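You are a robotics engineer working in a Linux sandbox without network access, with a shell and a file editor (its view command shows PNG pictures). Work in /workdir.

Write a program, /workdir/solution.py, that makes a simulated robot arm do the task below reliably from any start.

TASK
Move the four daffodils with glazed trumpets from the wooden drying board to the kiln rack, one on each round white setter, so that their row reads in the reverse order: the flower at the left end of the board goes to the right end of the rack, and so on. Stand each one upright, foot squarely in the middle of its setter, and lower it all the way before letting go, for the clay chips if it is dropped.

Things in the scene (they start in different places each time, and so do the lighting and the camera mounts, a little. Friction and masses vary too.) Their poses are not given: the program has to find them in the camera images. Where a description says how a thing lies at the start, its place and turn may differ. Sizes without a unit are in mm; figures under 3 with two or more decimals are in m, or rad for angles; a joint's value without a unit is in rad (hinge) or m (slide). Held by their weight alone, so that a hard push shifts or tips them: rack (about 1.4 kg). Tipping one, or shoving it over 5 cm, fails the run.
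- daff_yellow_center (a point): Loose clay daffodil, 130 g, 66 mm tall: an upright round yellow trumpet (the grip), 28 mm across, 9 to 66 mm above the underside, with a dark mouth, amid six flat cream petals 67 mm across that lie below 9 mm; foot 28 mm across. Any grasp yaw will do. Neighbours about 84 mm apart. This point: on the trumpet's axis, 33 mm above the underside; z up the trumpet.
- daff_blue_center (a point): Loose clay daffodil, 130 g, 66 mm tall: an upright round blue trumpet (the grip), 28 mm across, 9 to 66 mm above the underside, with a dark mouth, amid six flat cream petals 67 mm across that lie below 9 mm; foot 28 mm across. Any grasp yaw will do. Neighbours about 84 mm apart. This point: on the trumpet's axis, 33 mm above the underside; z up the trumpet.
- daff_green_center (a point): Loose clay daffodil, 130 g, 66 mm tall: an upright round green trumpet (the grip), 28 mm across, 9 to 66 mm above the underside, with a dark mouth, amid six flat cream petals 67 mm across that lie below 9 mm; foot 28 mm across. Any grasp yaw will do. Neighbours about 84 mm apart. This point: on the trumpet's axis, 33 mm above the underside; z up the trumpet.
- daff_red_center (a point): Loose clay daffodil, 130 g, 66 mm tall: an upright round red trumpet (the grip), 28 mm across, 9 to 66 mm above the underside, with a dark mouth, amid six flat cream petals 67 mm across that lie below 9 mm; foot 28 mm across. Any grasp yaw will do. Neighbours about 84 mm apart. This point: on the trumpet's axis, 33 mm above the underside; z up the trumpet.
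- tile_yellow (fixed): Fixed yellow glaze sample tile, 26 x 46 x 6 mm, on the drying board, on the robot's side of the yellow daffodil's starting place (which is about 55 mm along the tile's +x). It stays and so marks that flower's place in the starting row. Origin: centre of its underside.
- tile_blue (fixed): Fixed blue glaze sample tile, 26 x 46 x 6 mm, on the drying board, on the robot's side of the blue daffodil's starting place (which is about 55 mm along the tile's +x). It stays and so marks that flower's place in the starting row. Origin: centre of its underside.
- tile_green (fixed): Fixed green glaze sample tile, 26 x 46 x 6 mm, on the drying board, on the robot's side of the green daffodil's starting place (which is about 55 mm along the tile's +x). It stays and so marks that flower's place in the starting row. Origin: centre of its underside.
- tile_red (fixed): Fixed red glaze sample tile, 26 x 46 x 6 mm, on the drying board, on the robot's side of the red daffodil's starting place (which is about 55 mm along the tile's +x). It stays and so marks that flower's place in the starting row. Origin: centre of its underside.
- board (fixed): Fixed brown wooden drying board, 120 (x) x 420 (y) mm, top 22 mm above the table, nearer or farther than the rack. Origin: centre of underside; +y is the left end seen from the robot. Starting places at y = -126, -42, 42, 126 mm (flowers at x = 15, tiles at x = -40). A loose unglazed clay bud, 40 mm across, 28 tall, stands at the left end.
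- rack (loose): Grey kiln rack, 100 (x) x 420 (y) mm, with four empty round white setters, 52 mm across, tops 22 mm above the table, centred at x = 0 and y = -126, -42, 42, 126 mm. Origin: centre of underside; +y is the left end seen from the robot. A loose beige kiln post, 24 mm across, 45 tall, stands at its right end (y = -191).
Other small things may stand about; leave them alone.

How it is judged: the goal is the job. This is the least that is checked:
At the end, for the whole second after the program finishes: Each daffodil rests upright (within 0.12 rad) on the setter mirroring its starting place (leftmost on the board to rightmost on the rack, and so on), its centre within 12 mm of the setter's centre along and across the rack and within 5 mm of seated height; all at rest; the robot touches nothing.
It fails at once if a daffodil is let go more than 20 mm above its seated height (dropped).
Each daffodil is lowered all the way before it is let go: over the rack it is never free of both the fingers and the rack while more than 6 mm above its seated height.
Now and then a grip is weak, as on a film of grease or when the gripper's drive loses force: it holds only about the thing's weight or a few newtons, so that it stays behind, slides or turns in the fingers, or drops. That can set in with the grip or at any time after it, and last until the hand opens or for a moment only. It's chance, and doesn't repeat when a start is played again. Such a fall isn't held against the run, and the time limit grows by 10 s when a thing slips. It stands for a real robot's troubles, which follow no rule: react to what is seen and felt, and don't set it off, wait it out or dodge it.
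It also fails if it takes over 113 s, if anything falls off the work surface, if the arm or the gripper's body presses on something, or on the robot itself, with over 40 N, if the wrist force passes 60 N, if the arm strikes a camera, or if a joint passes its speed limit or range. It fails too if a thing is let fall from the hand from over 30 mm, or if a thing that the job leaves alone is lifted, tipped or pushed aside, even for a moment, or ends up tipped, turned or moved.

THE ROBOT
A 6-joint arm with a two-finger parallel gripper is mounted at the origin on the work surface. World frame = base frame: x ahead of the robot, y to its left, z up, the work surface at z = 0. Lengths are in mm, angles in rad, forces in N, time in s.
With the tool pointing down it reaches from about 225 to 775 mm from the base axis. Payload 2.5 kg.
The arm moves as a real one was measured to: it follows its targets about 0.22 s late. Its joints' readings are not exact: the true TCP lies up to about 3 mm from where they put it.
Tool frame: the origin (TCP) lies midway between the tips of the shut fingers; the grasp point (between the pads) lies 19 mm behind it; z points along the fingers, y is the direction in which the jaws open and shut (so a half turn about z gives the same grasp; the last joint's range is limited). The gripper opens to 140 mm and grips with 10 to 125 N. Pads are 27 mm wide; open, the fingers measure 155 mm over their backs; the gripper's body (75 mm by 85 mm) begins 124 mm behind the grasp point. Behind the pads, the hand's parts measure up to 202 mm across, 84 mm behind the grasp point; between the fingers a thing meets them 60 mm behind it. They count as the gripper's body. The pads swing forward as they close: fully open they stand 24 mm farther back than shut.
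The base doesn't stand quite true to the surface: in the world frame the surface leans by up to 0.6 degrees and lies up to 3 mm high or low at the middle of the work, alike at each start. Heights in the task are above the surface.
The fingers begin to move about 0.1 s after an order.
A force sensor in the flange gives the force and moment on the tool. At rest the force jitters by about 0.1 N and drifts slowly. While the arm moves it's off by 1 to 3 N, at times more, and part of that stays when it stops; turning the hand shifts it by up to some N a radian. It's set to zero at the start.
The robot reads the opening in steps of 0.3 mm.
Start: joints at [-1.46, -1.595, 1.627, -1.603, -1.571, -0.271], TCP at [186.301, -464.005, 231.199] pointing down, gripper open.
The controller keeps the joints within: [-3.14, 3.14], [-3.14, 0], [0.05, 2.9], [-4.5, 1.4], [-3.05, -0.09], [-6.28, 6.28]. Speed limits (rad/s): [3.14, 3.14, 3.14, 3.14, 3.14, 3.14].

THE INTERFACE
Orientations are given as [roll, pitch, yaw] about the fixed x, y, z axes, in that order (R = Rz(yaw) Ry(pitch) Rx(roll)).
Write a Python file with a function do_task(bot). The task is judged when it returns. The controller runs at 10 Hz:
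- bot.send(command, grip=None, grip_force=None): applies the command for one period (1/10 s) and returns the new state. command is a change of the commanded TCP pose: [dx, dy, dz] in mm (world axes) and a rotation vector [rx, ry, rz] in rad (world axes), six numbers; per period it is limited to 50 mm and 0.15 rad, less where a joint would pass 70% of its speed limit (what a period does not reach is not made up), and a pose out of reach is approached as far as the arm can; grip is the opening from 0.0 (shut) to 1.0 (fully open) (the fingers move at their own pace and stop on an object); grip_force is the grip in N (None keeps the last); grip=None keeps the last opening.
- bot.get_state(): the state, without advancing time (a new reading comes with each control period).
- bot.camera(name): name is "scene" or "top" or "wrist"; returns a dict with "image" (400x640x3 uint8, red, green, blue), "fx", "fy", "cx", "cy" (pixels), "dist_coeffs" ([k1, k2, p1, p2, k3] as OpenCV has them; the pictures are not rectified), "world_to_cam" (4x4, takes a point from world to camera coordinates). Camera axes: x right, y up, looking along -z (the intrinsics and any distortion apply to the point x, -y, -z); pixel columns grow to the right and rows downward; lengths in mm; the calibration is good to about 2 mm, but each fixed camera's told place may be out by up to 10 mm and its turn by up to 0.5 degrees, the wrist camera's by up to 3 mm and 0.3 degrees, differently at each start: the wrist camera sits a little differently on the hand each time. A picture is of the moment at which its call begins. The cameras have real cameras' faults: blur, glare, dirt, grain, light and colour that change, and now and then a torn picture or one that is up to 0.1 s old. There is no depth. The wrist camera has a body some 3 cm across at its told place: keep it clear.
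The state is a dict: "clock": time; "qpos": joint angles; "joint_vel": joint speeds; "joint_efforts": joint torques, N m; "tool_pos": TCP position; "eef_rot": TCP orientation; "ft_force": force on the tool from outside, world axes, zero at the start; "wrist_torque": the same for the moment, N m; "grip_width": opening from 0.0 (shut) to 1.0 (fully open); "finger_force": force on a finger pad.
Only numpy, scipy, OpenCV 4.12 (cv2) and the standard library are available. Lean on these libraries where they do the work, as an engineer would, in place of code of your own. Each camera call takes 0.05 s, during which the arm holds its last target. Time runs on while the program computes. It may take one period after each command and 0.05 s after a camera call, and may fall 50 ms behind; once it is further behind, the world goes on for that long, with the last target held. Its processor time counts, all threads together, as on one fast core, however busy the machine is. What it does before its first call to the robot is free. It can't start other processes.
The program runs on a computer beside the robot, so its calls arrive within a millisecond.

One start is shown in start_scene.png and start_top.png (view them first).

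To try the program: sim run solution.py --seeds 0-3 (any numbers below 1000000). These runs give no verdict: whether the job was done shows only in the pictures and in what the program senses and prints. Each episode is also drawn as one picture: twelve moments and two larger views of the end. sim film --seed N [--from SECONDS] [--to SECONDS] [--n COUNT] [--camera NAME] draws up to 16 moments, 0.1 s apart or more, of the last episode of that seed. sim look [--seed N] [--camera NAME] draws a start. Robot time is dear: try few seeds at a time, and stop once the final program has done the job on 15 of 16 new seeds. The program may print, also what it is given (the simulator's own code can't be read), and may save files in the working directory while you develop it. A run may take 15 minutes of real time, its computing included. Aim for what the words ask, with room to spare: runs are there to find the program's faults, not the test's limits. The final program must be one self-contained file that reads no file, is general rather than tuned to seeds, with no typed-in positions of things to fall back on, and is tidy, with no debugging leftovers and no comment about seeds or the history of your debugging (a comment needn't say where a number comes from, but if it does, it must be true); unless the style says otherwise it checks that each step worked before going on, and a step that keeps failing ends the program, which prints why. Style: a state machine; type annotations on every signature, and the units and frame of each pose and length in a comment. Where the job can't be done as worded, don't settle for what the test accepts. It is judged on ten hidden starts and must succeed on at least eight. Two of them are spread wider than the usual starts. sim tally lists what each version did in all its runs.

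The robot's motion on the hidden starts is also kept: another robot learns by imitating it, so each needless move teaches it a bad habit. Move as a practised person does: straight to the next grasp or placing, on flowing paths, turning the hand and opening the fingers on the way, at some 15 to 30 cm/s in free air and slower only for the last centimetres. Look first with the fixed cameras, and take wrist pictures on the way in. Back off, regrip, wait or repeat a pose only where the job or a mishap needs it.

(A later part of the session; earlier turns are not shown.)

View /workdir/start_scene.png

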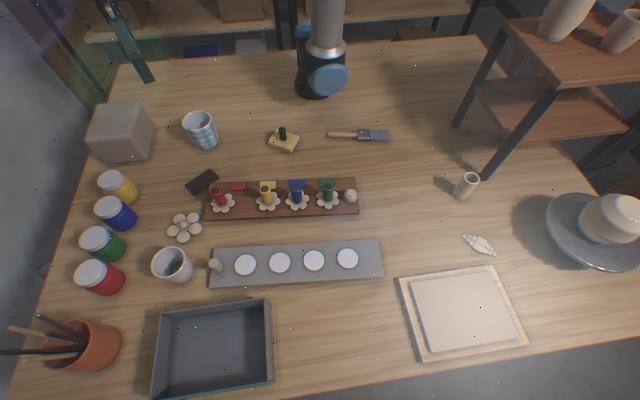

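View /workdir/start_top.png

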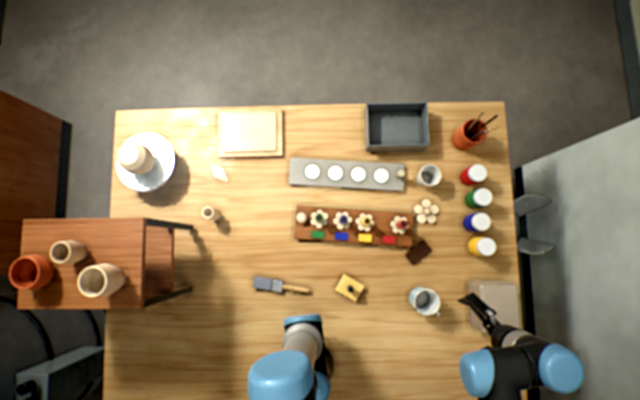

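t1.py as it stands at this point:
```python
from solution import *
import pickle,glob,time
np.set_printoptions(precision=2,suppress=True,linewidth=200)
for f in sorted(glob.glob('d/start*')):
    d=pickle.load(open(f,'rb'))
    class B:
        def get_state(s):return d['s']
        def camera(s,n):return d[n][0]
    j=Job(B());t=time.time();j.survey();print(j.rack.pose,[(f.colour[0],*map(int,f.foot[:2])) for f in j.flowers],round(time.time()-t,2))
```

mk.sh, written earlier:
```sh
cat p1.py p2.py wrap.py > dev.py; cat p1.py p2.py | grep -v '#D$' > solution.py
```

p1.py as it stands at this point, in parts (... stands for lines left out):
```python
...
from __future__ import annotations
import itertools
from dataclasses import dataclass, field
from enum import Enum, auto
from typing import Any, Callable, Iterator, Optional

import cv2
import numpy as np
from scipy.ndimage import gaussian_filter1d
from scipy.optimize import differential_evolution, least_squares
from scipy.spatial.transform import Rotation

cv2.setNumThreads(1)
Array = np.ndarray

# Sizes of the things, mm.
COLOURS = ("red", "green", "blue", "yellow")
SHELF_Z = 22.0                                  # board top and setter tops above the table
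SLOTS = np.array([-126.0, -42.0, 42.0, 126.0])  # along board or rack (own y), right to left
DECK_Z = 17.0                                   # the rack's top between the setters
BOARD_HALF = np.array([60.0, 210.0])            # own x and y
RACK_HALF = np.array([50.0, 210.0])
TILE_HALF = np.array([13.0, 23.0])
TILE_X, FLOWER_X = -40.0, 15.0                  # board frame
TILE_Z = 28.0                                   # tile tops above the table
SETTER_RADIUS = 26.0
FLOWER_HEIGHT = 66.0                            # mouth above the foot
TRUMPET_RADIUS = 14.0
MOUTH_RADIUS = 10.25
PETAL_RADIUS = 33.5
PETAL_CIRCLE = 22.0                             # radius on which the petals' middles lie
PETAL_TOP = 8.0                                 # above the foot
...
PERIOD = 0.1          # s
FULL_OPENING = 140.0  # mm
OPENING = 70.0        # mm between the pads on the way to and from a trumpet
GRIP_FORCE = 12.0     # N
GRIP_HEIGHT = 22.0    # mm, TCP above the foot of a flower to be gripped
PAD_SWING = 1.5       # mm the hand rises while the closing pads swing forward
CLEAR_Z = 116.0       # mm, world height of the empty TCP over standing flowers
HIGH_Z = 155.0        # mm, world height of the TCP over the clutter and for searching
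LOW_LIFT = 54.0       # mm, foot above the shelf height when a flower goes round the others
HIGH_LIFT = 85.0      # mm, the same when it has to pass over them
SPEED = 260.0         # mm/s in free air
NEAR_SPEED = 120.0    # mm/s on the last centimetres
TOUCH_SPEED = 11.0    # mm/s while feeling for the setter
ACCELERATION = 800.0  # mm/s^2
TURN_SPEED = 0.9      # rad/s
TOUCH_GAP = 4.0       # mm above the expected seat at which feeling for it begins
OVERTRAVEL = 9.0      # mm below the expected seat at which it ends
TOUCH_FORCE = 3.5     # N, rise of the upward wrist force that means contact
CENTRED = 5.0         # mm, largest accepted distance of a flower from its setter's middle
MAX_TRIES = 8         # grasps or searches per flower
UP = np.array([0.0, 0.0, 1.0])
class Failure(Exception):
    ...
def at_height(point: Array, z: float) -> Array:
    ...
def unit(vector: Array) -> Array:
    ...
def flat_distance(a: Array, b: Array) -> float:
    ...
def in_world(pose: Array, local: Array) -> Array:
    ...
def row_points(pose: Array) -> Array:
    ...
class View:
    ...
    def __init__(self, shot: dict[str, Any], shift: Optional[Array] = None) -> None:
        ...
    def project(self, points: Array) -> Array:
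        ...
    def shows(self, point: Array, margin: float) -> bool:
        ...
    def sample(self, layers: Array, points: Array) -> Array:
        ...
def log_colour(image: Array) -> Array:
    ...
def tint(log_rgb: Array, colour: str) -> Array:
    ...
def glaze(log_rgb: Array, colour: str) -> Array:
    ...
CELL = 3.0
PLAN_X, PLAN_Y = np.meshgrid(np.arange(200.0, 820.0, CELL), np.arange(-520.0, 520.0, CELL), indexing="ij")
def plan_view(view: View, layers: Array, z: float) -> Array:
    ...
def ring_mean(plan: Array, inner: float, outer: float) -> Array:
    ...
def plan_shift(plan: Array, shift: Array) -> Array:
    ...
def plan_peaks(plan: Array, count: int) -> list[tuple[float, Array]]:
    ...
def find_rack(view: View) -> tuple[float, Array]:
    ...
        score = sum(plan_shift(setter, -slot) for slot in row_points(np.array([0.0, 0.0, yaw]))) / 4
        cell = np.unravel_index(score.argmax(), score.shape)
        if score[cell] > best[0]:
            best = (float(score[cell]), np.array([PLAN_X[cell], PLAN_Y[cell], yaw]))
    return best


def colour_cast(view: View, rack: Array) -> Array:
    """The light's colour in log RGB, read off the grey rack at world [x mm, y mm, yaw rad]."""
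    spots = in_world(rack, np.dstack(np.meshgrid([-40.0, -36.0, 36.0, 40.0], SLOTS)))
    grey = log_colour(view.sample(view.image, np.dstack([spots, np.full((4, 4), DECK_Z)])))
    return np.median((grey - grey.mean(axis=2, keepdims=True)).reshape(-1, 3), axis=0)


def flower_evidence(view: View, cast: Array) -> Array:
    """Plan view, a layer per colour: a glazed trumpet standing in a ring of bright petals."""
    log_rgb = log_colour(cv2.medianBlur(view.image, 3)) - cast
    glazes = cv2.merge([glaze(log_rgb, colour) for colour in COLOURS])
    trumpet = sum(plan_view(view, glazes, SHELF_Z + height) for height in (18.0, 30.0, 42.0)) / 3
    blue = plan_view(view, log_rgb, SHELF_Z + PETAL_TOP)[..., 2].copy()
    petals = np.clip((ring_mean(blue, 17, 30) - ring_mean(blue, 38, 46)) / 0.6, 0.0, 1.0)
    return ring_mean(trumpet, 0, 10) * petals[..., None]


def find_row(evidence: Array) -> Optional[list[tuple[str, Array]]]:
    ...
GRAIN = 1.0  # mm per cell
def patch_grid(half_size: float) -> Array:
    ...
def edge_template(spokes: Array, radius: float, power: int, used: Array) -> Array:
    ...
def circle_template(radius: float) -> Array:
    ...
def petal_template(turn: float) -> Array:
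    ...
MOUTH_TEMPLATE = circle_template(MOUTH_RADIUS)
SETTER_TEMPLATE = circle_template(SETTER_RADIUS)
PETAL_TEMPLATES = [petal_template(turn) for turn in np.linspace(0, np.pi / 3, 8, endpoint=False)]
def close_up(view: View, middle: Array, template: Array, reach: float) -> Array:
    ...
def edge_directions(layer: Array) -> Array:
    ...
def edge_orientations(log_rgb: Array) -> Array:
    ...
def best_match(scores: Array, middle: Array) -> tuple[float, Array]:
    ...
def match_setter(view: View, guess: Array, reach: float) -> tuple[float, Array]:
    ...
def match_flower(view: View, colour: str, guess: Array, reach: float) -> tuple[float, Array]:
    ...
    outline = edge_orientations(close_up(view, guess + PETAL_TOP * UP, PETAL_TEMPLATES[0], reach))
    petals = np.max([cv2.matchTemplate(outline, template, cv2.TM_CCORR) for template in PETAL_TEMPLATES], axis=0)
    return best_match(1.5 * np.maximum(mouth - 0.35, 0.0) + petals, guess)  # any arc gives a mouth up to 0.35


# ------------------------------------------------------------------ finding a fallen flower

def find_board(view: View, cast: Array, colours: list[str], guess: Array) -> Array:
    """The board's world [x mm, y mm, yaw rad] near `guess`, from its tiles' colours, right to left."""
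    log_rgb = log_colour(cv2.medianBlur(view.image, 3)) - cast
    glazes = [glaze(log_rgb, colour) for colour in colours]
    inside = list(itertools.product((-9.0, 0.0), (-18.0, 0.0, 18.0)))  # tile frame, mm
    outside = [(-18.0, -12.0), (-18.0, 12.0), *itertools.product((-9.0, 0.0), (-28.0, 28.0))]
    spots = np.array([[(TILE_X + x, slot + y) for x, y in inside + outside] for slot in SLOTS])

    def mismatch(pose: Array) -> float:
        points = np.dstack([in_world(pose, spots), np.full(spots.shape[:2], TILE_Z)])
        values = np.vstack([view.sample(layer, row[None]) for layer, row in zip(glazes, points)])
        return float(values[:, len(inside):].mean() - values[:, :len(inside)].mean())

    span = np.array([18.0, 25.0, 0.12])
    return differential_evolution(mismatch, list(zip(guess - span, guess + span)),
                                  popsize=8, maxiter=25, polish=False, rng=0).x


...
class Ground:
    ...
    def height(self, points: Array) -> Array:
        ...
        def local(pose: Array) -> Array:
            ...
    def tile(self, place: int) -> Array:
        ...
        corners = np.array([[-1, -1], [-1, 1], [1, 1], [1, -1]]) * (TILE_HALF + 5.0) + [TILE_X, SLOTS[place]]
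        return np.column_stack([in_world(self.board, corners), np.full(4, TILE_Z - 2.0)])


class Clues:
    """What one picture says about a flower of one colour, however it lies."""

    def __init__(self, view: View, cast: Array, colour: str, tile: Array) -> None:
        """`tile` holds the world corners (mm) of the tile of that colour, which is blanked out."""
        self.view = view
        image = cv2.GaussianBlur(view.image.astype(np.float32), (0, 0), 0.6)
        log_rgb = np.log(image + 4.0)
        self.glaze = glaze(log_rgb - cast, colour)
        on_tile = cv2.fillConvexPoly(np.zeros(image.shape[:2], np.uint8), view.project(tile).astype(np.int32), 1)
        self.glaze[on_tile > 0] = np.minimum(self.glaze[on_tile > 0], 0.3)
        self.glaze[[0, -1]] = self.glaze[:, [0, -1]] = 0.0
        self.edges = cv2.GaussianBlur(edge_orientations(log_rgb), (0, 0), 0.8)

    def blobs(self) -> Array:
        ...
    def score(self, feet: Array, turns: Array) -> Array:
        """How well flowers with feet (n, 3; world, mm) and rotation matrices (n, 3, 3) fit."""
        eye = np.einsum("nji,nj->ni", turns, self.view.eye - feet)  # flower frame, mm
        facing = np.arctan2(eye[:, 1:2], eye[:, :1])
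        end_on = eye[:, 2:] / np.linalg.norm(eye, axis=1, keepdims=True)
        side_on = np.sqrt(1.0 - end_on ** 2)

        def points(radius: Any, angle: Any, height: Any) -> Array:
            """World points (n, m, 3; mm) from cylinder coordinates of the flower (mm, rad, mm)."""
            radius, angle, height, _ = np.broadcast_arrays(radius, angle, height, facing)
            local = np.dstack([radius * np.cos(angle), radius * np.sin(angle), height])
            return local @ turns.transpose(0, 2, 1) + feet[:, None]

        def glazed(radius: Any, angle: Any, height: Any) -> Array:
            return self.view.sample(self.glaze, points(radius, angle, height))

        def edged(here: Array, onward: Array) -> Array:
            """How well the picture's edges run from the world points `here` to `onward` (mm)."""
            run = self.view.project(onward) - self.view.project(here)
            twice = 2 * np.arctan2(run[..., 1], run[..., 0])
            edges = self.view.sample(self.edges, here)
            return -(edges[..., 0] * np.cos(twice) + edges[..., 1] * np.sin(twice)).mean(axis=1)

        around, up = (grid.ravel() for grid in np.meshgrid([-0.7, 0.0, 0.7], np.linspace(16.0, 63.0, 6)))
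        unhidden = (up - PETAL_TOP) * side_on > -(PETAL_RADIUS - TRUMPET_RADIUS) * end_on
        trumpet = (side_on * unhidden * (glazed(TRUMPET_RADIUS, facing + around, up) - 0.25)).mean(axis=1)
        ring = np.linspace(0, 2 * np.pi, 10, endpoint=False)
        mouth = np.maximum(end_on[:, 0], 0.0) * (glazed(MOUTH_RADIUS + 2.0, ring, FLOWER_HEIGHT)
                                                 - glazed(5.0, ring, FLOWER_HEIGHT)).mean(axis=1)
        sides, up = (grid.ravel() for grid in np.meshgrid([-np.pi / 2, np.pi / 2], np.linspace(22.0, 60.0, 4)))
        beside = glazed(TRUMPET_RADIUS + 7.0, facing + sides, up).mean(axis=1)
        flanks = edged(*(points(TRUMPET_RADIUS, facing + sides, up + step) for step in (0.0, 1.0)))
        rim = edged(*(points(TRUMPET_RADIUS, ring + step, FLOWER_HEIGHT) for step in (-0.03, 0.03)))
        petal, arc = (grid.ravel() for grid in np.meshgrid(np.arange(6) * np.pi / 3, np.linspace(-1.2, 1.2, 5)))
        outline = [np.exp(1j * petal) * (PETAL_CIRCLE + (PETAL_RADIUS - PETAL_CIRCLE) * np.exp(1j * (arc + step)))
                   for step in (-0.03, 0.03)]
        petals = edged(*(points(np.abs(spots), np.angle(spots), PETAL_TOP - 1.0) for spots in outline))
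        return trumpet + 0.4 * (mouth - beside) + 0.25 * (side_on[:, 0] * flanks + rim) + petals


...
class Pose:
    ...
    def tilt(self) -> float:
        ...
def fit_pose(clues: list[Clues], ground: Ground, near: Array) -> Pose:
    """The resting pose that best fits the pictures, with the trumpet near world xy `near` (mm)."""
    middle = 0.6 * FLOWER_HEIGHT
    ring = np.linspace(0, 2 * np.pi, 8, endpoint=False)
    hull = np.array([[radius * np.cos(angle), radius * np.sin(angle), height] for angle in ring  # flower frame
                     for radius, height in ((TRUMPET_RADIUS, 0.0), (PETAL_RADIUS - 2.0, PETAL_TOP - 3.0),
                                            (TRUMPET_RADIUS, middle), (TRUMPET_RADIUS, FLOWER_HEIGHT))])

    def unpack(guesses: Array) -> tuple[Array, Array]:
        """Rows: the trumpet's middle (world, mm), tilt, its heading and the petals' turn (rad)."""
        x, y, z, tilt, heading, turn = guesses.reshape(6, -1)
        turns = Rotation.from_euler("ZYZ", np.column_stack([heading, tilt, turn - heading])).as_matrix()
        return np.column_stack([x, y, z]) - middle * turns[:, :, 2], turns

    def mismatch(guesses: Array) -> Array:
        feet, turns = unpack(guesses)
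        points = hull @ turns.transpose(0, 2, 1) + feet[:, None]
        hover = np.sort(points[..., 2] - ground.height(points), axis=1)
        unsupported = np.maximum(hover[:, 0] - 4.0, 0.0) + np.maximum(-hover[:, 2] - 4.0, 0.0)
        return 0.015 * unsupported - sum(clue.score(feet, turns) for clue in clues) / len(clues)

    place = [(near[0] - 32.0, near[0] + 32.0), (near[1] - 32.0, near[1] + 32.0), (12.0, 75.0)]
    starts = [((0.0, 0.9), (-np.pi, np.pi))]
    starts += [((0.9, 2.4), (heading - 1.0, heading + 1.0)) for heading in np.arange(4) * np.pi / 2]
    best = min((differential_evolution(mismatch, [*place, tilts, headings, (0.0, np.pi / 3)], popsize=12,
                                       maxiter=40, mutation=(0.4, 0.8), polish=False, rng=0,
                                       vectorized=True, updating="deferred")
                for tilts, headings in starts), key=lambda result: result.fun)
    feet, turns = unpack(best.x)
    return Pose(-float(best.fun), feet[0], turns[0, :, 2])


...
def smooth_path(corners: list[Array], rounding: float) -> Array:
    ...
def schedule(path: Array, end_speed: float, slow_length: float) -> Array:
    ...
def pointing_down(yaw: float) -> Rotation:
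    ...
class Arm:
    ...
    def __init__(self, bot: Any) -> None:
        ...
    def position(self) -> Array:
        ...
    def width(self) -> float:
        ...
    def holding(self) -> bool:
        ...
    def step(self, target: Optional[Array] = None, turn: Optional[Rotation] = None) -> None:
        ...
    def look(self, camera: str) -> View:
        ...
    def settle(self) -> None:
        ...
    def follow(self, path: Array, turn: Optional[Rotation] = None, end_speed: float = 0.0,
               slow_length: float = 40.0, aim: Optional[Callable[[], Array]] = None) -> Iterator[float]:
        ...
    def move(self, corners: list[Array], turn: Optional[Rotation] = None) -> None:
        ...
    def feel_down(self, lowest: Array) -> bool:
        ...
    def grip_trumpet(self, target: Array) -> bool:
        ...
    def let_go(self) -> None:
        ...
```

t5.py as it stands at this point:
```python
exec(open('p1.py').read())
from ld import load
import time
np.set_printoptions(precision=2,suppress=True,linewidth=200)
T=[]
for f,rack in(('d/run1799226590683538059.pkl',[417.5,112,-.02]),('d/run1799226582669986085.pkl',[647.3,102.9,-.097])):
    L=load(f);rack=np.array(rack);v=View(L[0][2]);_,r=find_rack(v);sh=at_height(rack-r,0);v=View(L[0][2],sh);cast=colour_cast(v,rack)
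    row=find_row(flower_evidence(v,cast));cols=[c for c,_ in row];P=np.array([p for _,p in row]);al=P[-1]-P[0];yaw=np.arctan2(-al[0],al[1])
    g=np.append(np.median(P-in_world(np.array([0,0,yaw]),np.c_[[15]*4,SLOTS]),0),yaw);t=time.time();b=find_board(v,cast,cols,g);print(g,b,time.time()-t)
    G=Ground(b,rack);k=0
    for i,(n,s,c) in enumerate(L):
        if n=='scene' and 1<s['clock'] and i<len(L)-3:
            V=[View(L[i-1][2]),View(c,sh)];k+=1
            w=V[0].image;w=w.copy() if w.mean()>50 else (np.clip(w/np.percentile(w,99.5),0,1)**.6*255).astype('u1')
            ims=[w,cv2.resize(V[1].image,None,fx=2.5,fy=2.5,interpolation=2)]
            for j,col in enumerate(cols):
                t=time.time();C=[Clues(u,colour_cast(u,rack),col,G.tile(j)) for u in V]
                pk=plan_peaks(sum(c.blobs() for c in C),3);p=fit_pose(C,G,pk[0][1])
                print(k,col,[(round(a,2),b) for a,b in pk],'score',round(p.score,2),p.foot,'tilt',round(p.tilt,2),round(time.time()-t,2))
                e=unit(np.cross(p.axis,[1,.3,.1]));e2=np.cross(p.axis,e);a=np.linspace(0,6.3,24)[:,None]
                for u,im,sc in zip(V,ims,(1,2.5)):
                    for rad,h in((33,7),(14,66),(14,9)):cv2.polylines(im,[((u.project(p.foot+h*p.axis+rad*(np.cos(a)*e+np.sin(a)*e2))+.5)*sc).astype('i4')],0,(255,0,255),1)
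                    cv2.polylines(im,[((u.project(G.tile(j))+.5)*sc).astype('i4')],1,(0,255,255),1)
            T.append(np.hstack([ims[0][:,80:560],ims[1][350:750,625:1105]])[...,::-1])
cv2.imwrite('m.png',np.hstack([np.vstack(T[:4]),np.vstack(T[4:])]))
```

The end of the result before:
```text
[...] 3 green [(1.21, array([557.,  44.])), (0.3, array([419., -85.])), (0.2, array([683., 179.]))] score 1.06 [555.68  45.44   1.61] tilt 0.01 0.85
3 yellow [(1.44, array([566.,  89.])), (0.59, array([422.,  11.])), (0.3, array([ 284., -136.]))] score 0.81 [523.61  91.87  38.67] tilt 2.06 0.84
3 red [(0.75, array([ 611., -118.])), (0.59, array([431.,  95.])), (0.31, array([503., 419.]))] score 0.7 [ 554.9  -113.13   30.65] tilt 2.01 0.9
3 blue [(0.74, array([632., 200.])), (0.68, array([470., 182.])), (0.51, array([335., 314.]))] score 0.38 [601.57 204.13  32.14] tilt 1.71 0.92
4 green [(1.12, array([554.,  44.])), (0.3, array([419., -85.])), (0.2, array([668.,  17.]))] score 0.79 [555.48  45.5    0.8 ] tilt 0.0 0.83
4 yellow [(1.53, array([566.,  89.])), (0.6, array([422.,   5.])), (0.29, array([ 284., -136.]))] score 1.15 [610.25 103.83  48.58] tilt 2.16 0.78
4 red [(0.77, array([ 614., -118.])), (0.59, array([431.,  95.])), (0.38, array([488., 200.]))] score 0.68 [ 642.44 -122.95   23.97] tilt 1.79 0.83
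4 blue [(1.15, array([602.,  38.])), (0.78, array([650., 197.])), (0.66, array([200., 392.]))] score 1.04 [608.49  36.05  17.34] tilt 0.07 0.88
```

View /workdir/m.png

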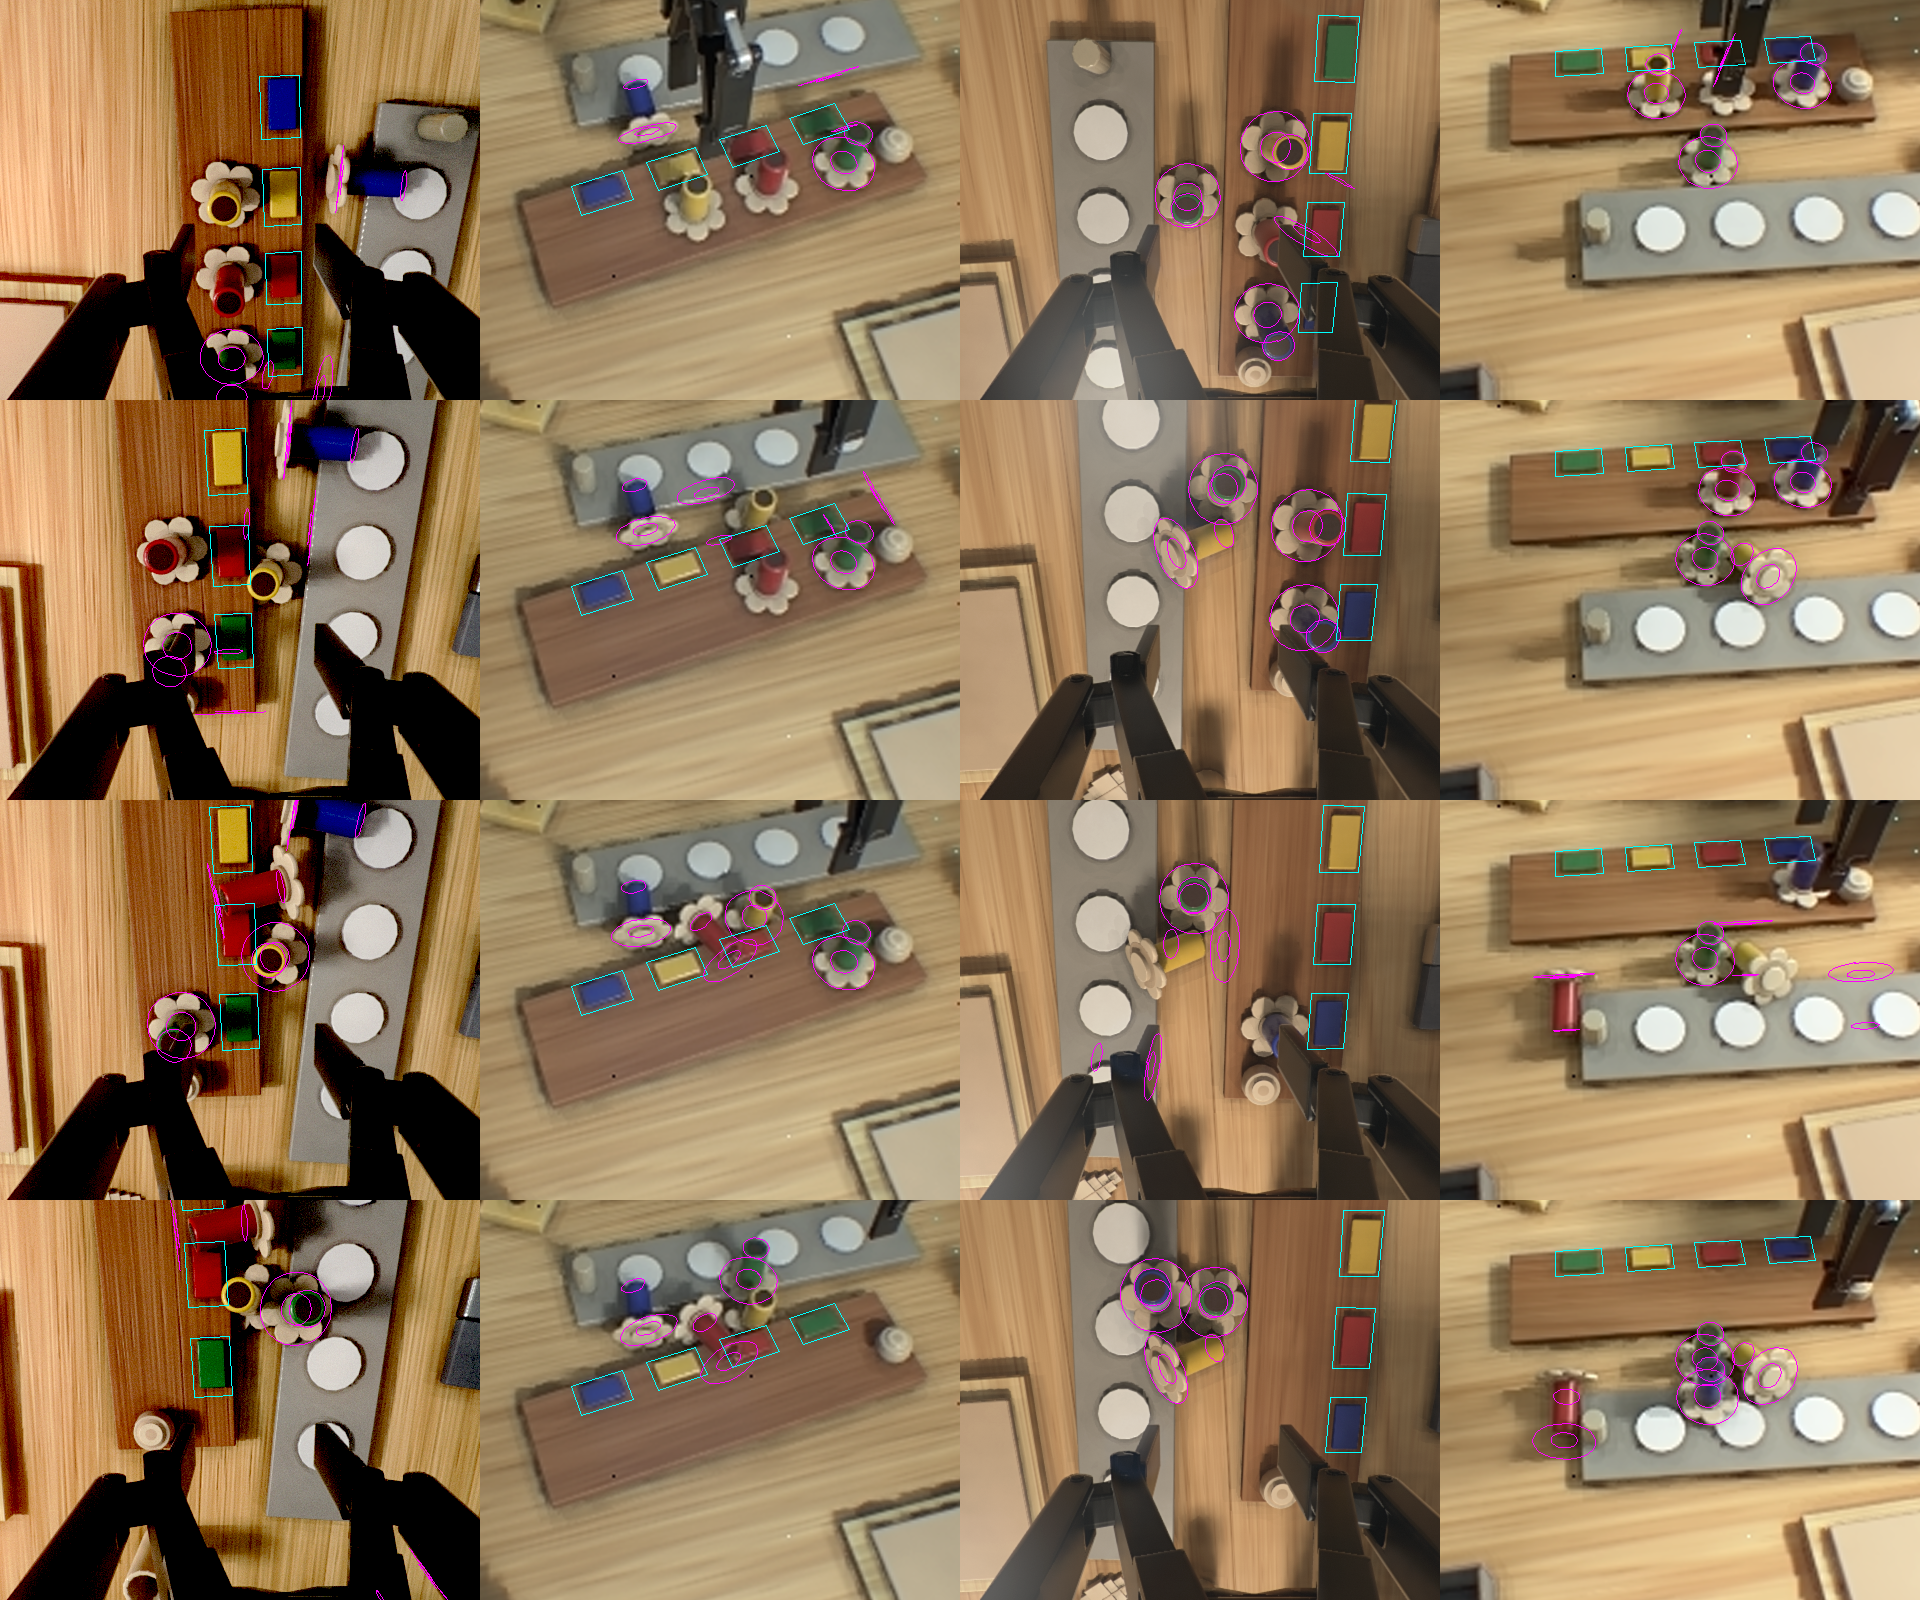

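```bash
cd /workdir; python3 - <<'E'
s=open('p1.py').read()
a=s.index("def colour_cast");b=s.index("def flower_evidence")
s=s[:a]+'''def balanced(view: View, rack: Array) -> Array:
    """Log RGB relative to the grey of the rack, which is at world [x mm, y mm, yaw rad].

    Underexposure crushes the blacks and so exaggerates all colours; the black level is raised
    until the table, which fills most of the picture, looks no more than wood-coloured.
    """
    image = cv2.medianBlur(view.image, 3).astype(np.float32)
    spots = in_world(rack, np.dstack(np.meshgrid([-40.0, -34.0, 34.0, 40.0], np.linspace(-165.0, 195.0, 13))))
    spots = np.dstack([spots, np.full(spots.shape[:2], DECK_Z)])
    shown = np.array([[view.shows(spot, 2) for spot in row] for row in spots])
    deck = view.sample(image, spots)[shown] if shown.sum() > 8 else image[::8, ::8].reshape(-1, 3)[:, [1, 1, 1]]
    grey = np.percentile(deck, 65, axis=0)
    for black in (8.0, 12.0, 18.0, 26.0, 40.0):
        table = np.log((image[::8, ::8] + black) / (grey + black))
        if np.percentile(table[..., 0] - table[..., 2], 70) < 0.6:
            break
    return np.log((image + black) / (grey + black)).astype(np.float32)


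'''+s[b:]
s=s.replace('''def flower_evidence(view: View, cast: Array) -> Array:
    """Plan view, a layer per colour: a glazed trumpet standing in a ring of bright petals."""
    log_rgb = log_colour(cv2.medianBlur(view.image, 3)) - cast
''','''def flower_evidence(view: View, log_rgb: Array) -> Array:
    """Plan view, a layer per colour: a glazed trumpet standing in a ring of bright petals."""
''')
s=s.replace("view: View, cast: Array, colours","view: View, log_rgb: Array, colours").replace("    log_rgb = log_colour(cv2.medianBlur(view.image, 3)) - cast\n","")
s=s.replace("view: View, cast: Array, colour: str, tile","view: View, log_rgb: Array, colour: str, tile")
a=s.index("        image = cv2.GaussianBlur(view.image");b=s.index("        self.glaze[on_tile")
s=s[:a]+'''        self.glaze = glaze(log_rgb, colour)
        on_tile = cv2.fillConvexPoly(np.zeros(self.glaze.shape, np.uint8), view.project(tile).astype(np.int32), 1)
'''+s[b:]
s=s.replace("        self.edges = cv2.GaussianBlur(edge_orientations(log_rgb), (0, 0), 0.8)\n",'''        warmth = log_rgb[..., 0] - log_rgb[..., 2]
        self.cream = np.clip(2.0 - np.abs(warmth - 0.17) / 0.14, 0.0, 1.0) * np.clip(1.6 + log_rgb[..., 2] / 0.5, 0.0, 1.0)
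        self.edges = cv2.GaussianBlur(edge_orientations(log_rgb), (0, 0), 0.8)
''')
s=s.replace('''        return trumpet + 0.4 * (mouth - beside) + 0.25 * (side_on[:, 0] * flanks + rim) + petals
''','''        cream = self.view.sample(self.cream, points(PETAL_CIRCLE + 2.0, np.arange(6) * np.pi / 3, PETAL_TOP - 1.0))
        return (trumpet + 0.4 * (mouth - beside) + 0.25 * (side_on[:, 0] * flanks + rim)
                + (0.5 + 0.7 * np.abs(end_on[:, 0])) * petals + 0.4 * cream.mean(axis=1))
''')
a=s.index("    place = [(near[0]");b=s.index("    feet, turns = unpack(best.x)")
s=s[:a]+'''    def optimum(centre: Array, span: Array, rounds: int) -> OptimizeResult:
        return differential_evolution(mismatch, list(zip(centre - span, centre + span)), popsize=12, maxiter=rounds,
                                      tol=1e-3, polish=False, rng=0, vectorized=True, updating="deferred")

    rough = [optimum(np.array([*near[:2], 44.0, tilt, heading, 0.5]), np.array([30.0, 30.0, 32.0, *spans, 0.6]), 25)
             for tilt, heading, spans in [(0.0, 0.0, (0.2, np.pi / 2)), (0.0, 0.0, (0.9, np.pi / 2)),
                                          *((1.65, k * np.pi / 2, (0.75, 1.0)) for k in range(4))]]
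    rough.sort(key=lambda result: result.fun)
    best = min(rough[:1] + [optimum(result.x, np.array([9.0, 9.0, 10.0, 0.3, 0.4, 0.6]), 35) for result in rough[:3]],
               key=lambda result: result.fun)
'''+s[b:]
s=s.replace("import differential_evolution,","import OptimizeResult, differential_evolution,")
open('p1.py','w').write(s)
s=open('p2.py').read().replace("colour_cast(","balanced(");open('p2.py','w').write(s)
s=open('t5.py').read().replace("colour_cast(","balanced(").replace("p=fit_pose(C,G,pk[0][1])","ps=[fit_pose(C,G,q) for _,q in pk[:2]];p=max(ps,key=lambda p:p.score);print([round(p.score,2) for p in ps],end=' ')").replace("sum(c.blobs() for c in C)","(C[0].blobs()+.15)*(C[1].blobs()+.15)");open('t5.py','w').write(s)
E
python3 t5.py; sh mk.sh; python3 t1.py
```

View /workdir/m.png

```text
[587.63  37.72   0.09] [586.75  40.13   0.09] 0.09555768966674805
[1.37, 0.45] 1 blue [(1.25, array([458., -25.])), (0.19, array([560., -82.])), (0.07, array([239., 122.]))] score 1.37 [508.81 -24.58  31.41] tilt 1.62 4.23
[1.38, 0.6] 1 yellow [(0.19, array([605.,  -1.])), (0.11, array([551.,  -1.])), (0.1, array([ 317., -121.]))] score 1.38 [605.38  -4.84  21.92] tilt 0.0 4.03
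[1.34, 0.34] 1 red [(0.14, array([602.,  86.])), (0.07, array([ 794., -520.])), (0.07, array([551.,  89.]))] score 1.34 [598.21  77.1   22.84] tilt 0.0 3.67
[1.05, 0.61] 1 green [(0.23, array([593., 170.])), (0.08, array([455., -79.])), (0.07, array([464.,  23.]))] score 1.05 [591.53 166.73  24.42] tilt 0.04 2.71
[1.39, 0.48] 2 blue [(1.31, array([461., -25.])), (0.08, array([302., 131.])), (0.07, array([560., -82.]))] score 1.39 [508.65 -24.01  33.58] tilt 1.65 2.53
[0.8, 0.64] 2 yellow [(0.29, array([512., 101.])), (0.19, array([551.,  -7.])), (0.06, array([488.,  35.]))] score 0.8 [501.26  98.92   4.23] tilt 0.21 2.51
[1.39, 0.3] 2 red [(0.1, array([593.,  83.])), (0.07, array([ 794., -520.])), (0.07, array([731., 107.]))] score 1.39 [597.77  76.36  23.09] tilt 0.0 2.54
[1.07, 0.52] 2 green [(0.17, array([593., 170.])), (0.08, array([533., 143.])), (0.07, array([449., 290.]))] score 1.07 [591.16 165.95  24.5 ] tilt 0.05 2.68
[1.34, 0.48] 3 blue [(1.3, array([455., -25.])), (0.09, array([302., 137.])), (0.08, array([296., 350.]))] score 1.34 [508.93 -31.88  33.27] tilt 1.59 3.69
[0.84, 0.54] 3 yellow [(0.27, array([512.,  98.])), (0.18, array([551.,  -4.])), (0.06, array([461., 326.]))] score 0.84 [501.63  98.25   7.05] tilt 0.21 3.71
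[1.14, 0.51] 3 red [(0.85, array([518.,  35.])), (0.08, array([731., 110.])), (0.08, array([ 794., -520.]))] score 1.14 [491.13  28.8   45.1 ] tilt 1.72 3.43
[1.27, 0.66] 3 green [(0.25, array([596., 170.])), (0.08, array([536., 143.])), (0.07, array([566., 197.]))] score 1.27 [591.42 166.59  25.15] tilt 0.04 2.5
[0.96, 0.43] 4 blue [(0.17, array([455., -25.])), (0.08, array([299., 134.])), (0.07, array([245., 446.]))] score 0.96 [507.4  -31.52  30.53] tilt 1.56 2.53
[0.73, 0.47] 4 yellow [(0.3, array([515.,  95.])), (0.07, array([554., -10.])), (0.06, array([308., 368.]))] score 0.73 [498.72  98.84   8.59] tilt 0.25 2.89
[1.08, 0.46] 4 red [(0.63, array([521.,  35.])), (0.08, array([728., 305.])), (0.07, array([728., 113.]))] score 1.08 [489.92  29.94  44.46] tilt 1.69 2.51
[1.28, 0.5] 4 green [(0.56, array([461., 107.])), (0.19, array([536., 164.])), (0.05, array([458., 281.]))] score 1.28 [459.58 104.25  17.7 ] tilt 0.02 2.46
[459.61  45.04  -0.07] [463.85  43.64  -0.08] 0.06188154220581055
[1.45, 0.52] 1 green [(0.44, array([560.,  53.])), (0.19, array([416., -85.])), (0.05, array([608., -67.]))] score 1.45 [558.55  48.17   0.33] tilt 0.0 2.42
[1.45, 0.43] 1 yellow [(0.25, array([467.,   5.])), (0.11, array([ 275., -100.])), (0.1, array([422.,   2.]))] score 1.45 [472.56   4.01  20.42] tilt 0.0 2.39
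[0.53, 0.26] 1 red [(0.17, array([428.,  77.])), (0.07, array([503., 419.])), (0.06, array([515., 200.]))] score 0.53 [495.82  78.38  56.54] tilt 1.9 2.46
[1.49, 0.32] 1 blue [(0.69, array([479., 182.])), (0.12, array([323., 146.])), (0.07, array([ 668., -445.]))] score 1.49 [487.81 170.88  24.97] tilt 0.0 2.39
[1.37, 0.45] 2 green [(0.5, array([554.,  44.])), (0.07, array([419., -82.])), (0.04, array([674.,  20.]))] score 1.37 [555.61  45.65   1.9 ] tilt 0.01 2.42
[1.35, 0.32] 2 yellow [(0.5, array([566.,  86.])), (0.2, array([422.,   2.])), (0.07, array([ 287., -133.]))] score 1.35 [610.78 101.89  47.8 ] tilt 2.17 2.55
[1.41, 0.74] 2 red [(0.25, array([473.,  89.])), (0.11, array([431.,  98.])), (0.1, array([491., 230.]))] score 1.41 [481.81  85.31  19.87] tilt 0.01 2.47
[1.31, 0.36] 2 blue [(0.44, array([476., 182.])), (0.1, array([335., 149.])), (0.1, array([200., 395.]))] score 1.31 [487.13 172.63  24.59] tilt 0.01 2.48
[1.45, 0.38] 3 green [(0.51, array([557.,  44.])), (0.07, array([419., -82.])), (0.05, array([668.,  95.]))] score 1.45 [555.64  45.52   2.16] tilt 0.02 2.7
[1.42, 0.38] 3 yellow [(0.75, array([569.,  86.])), (0.19, array([422.,   5.])), (0.07, array([ 287., -136.]))] score 1.42 [610.17 103.59  48.59] tilt 2.16 2.63
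[0.25, 0.73] 3 red [(0.2, array([431.,  98.])), (0.14, array([ 611., -118.])), (0.07, array([257., 263.]))] score 0.73 [ 557.6  -109.86   40.47] tilt 2.06 2.67
[1.12, 0.51] 3 blue [(0.19, array([485., 176.])), (0.13, array([632., 200.])), (0.13, array([335., 155.]))] score 1.12 [487.12 172.58  23.75] tilt 0.0 2.43
[1.1, 0.45] 4 green [(0.48, array([554.,  44.])), (0.07, array([419., -79.])), (0.05, array([668.,  95.]))] score 1.1 [555.63  45.73   2.15] tilt 0.01 2.38
[1.46, 0.4] 4 yellow [(0.82, array([569.,  86.])), (0.2, array([422.,   2.])), (0.07, array([ 287., -133.]))] score 1.46 [610.5  103.45  48.79] tilt 2.17 2.42
[0.28, 0.72] 4 red [(0.2, array([431.,  95.])), (0.14, array([ 614., -118.])), (0.07, array([491., 200.]))] score 0.72 [ 562.52 -108.46   48.4 ] tilt 2.05 2.43
[1.38, 0.36] 4 blue [(0.47, array([605.,  38.])), (0.19, array([437., 164.])), (0.17, array([653., 197.]))] score 1.38 [608.43  36.46  17.7 ] tilt 0.07 2.42
[416.  114.5   0. ] [('b', 611, -85), ('y', 605, -1), ('r', 596, 80), ('g', 587, 173)] 0.29
[672.5  -56.5    0.04] [('y', 494, -268), ('g', 497, -190), ('b', 506, -106), ('r', 518, -22)] 0.28
[470.     2.    -0.06] [('y', 662, -94), ('r', 665, -16), ('b', 659, 71), ('g', 656, 161)] 0.28
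[444.5   54.5   -0.09] [('g', 605, -133), ('r', 611, -46), ('b', 617, 35), ('y', 617, 122)] 0.28
[653.   107.    -0.08] [('g', 470, -79), ('y', 479, 5), ('r', 488, 86), ('b', 491, 179)] 0.27
[ 662.   -134.5    -0.07] [('r', 500, -277), ('g', 503, -154), ('b', 515, -73), ('y', 521, 11)] 0.28
[662.   108.5   -0.02] [('y', 482, -58), ('b', 485, 26), ('r', 491, 107), ('g', 488, 194)] 0.29
[461.    32.     0.08] [('y', 656, -1), ('g', 647, 80), ('r', 638, 167), ('b', 638, 254)] 0.25
[656.    86.    -0.02] [('y', 485, 35), ('b', 482, 128), ('g', 476, 215), ('r', 479, 290)] 0.27
[476.    26.     0.07] [('b', 647, -103), ('r', 656, -22), ('y', 659, 68), ('g', 665, 149)] 0.27
[629.    92.    -0.06] [('r', 461, -97), ('y', 464, -10), ('g', 473, 71), ('b', 479, 158)] 0.25
[ 642.5  -166.      0.06] [('r', 479, -316), ('b', 491, -196), ('y', 497, -109), ('g', 503, -31)] 0.29
```

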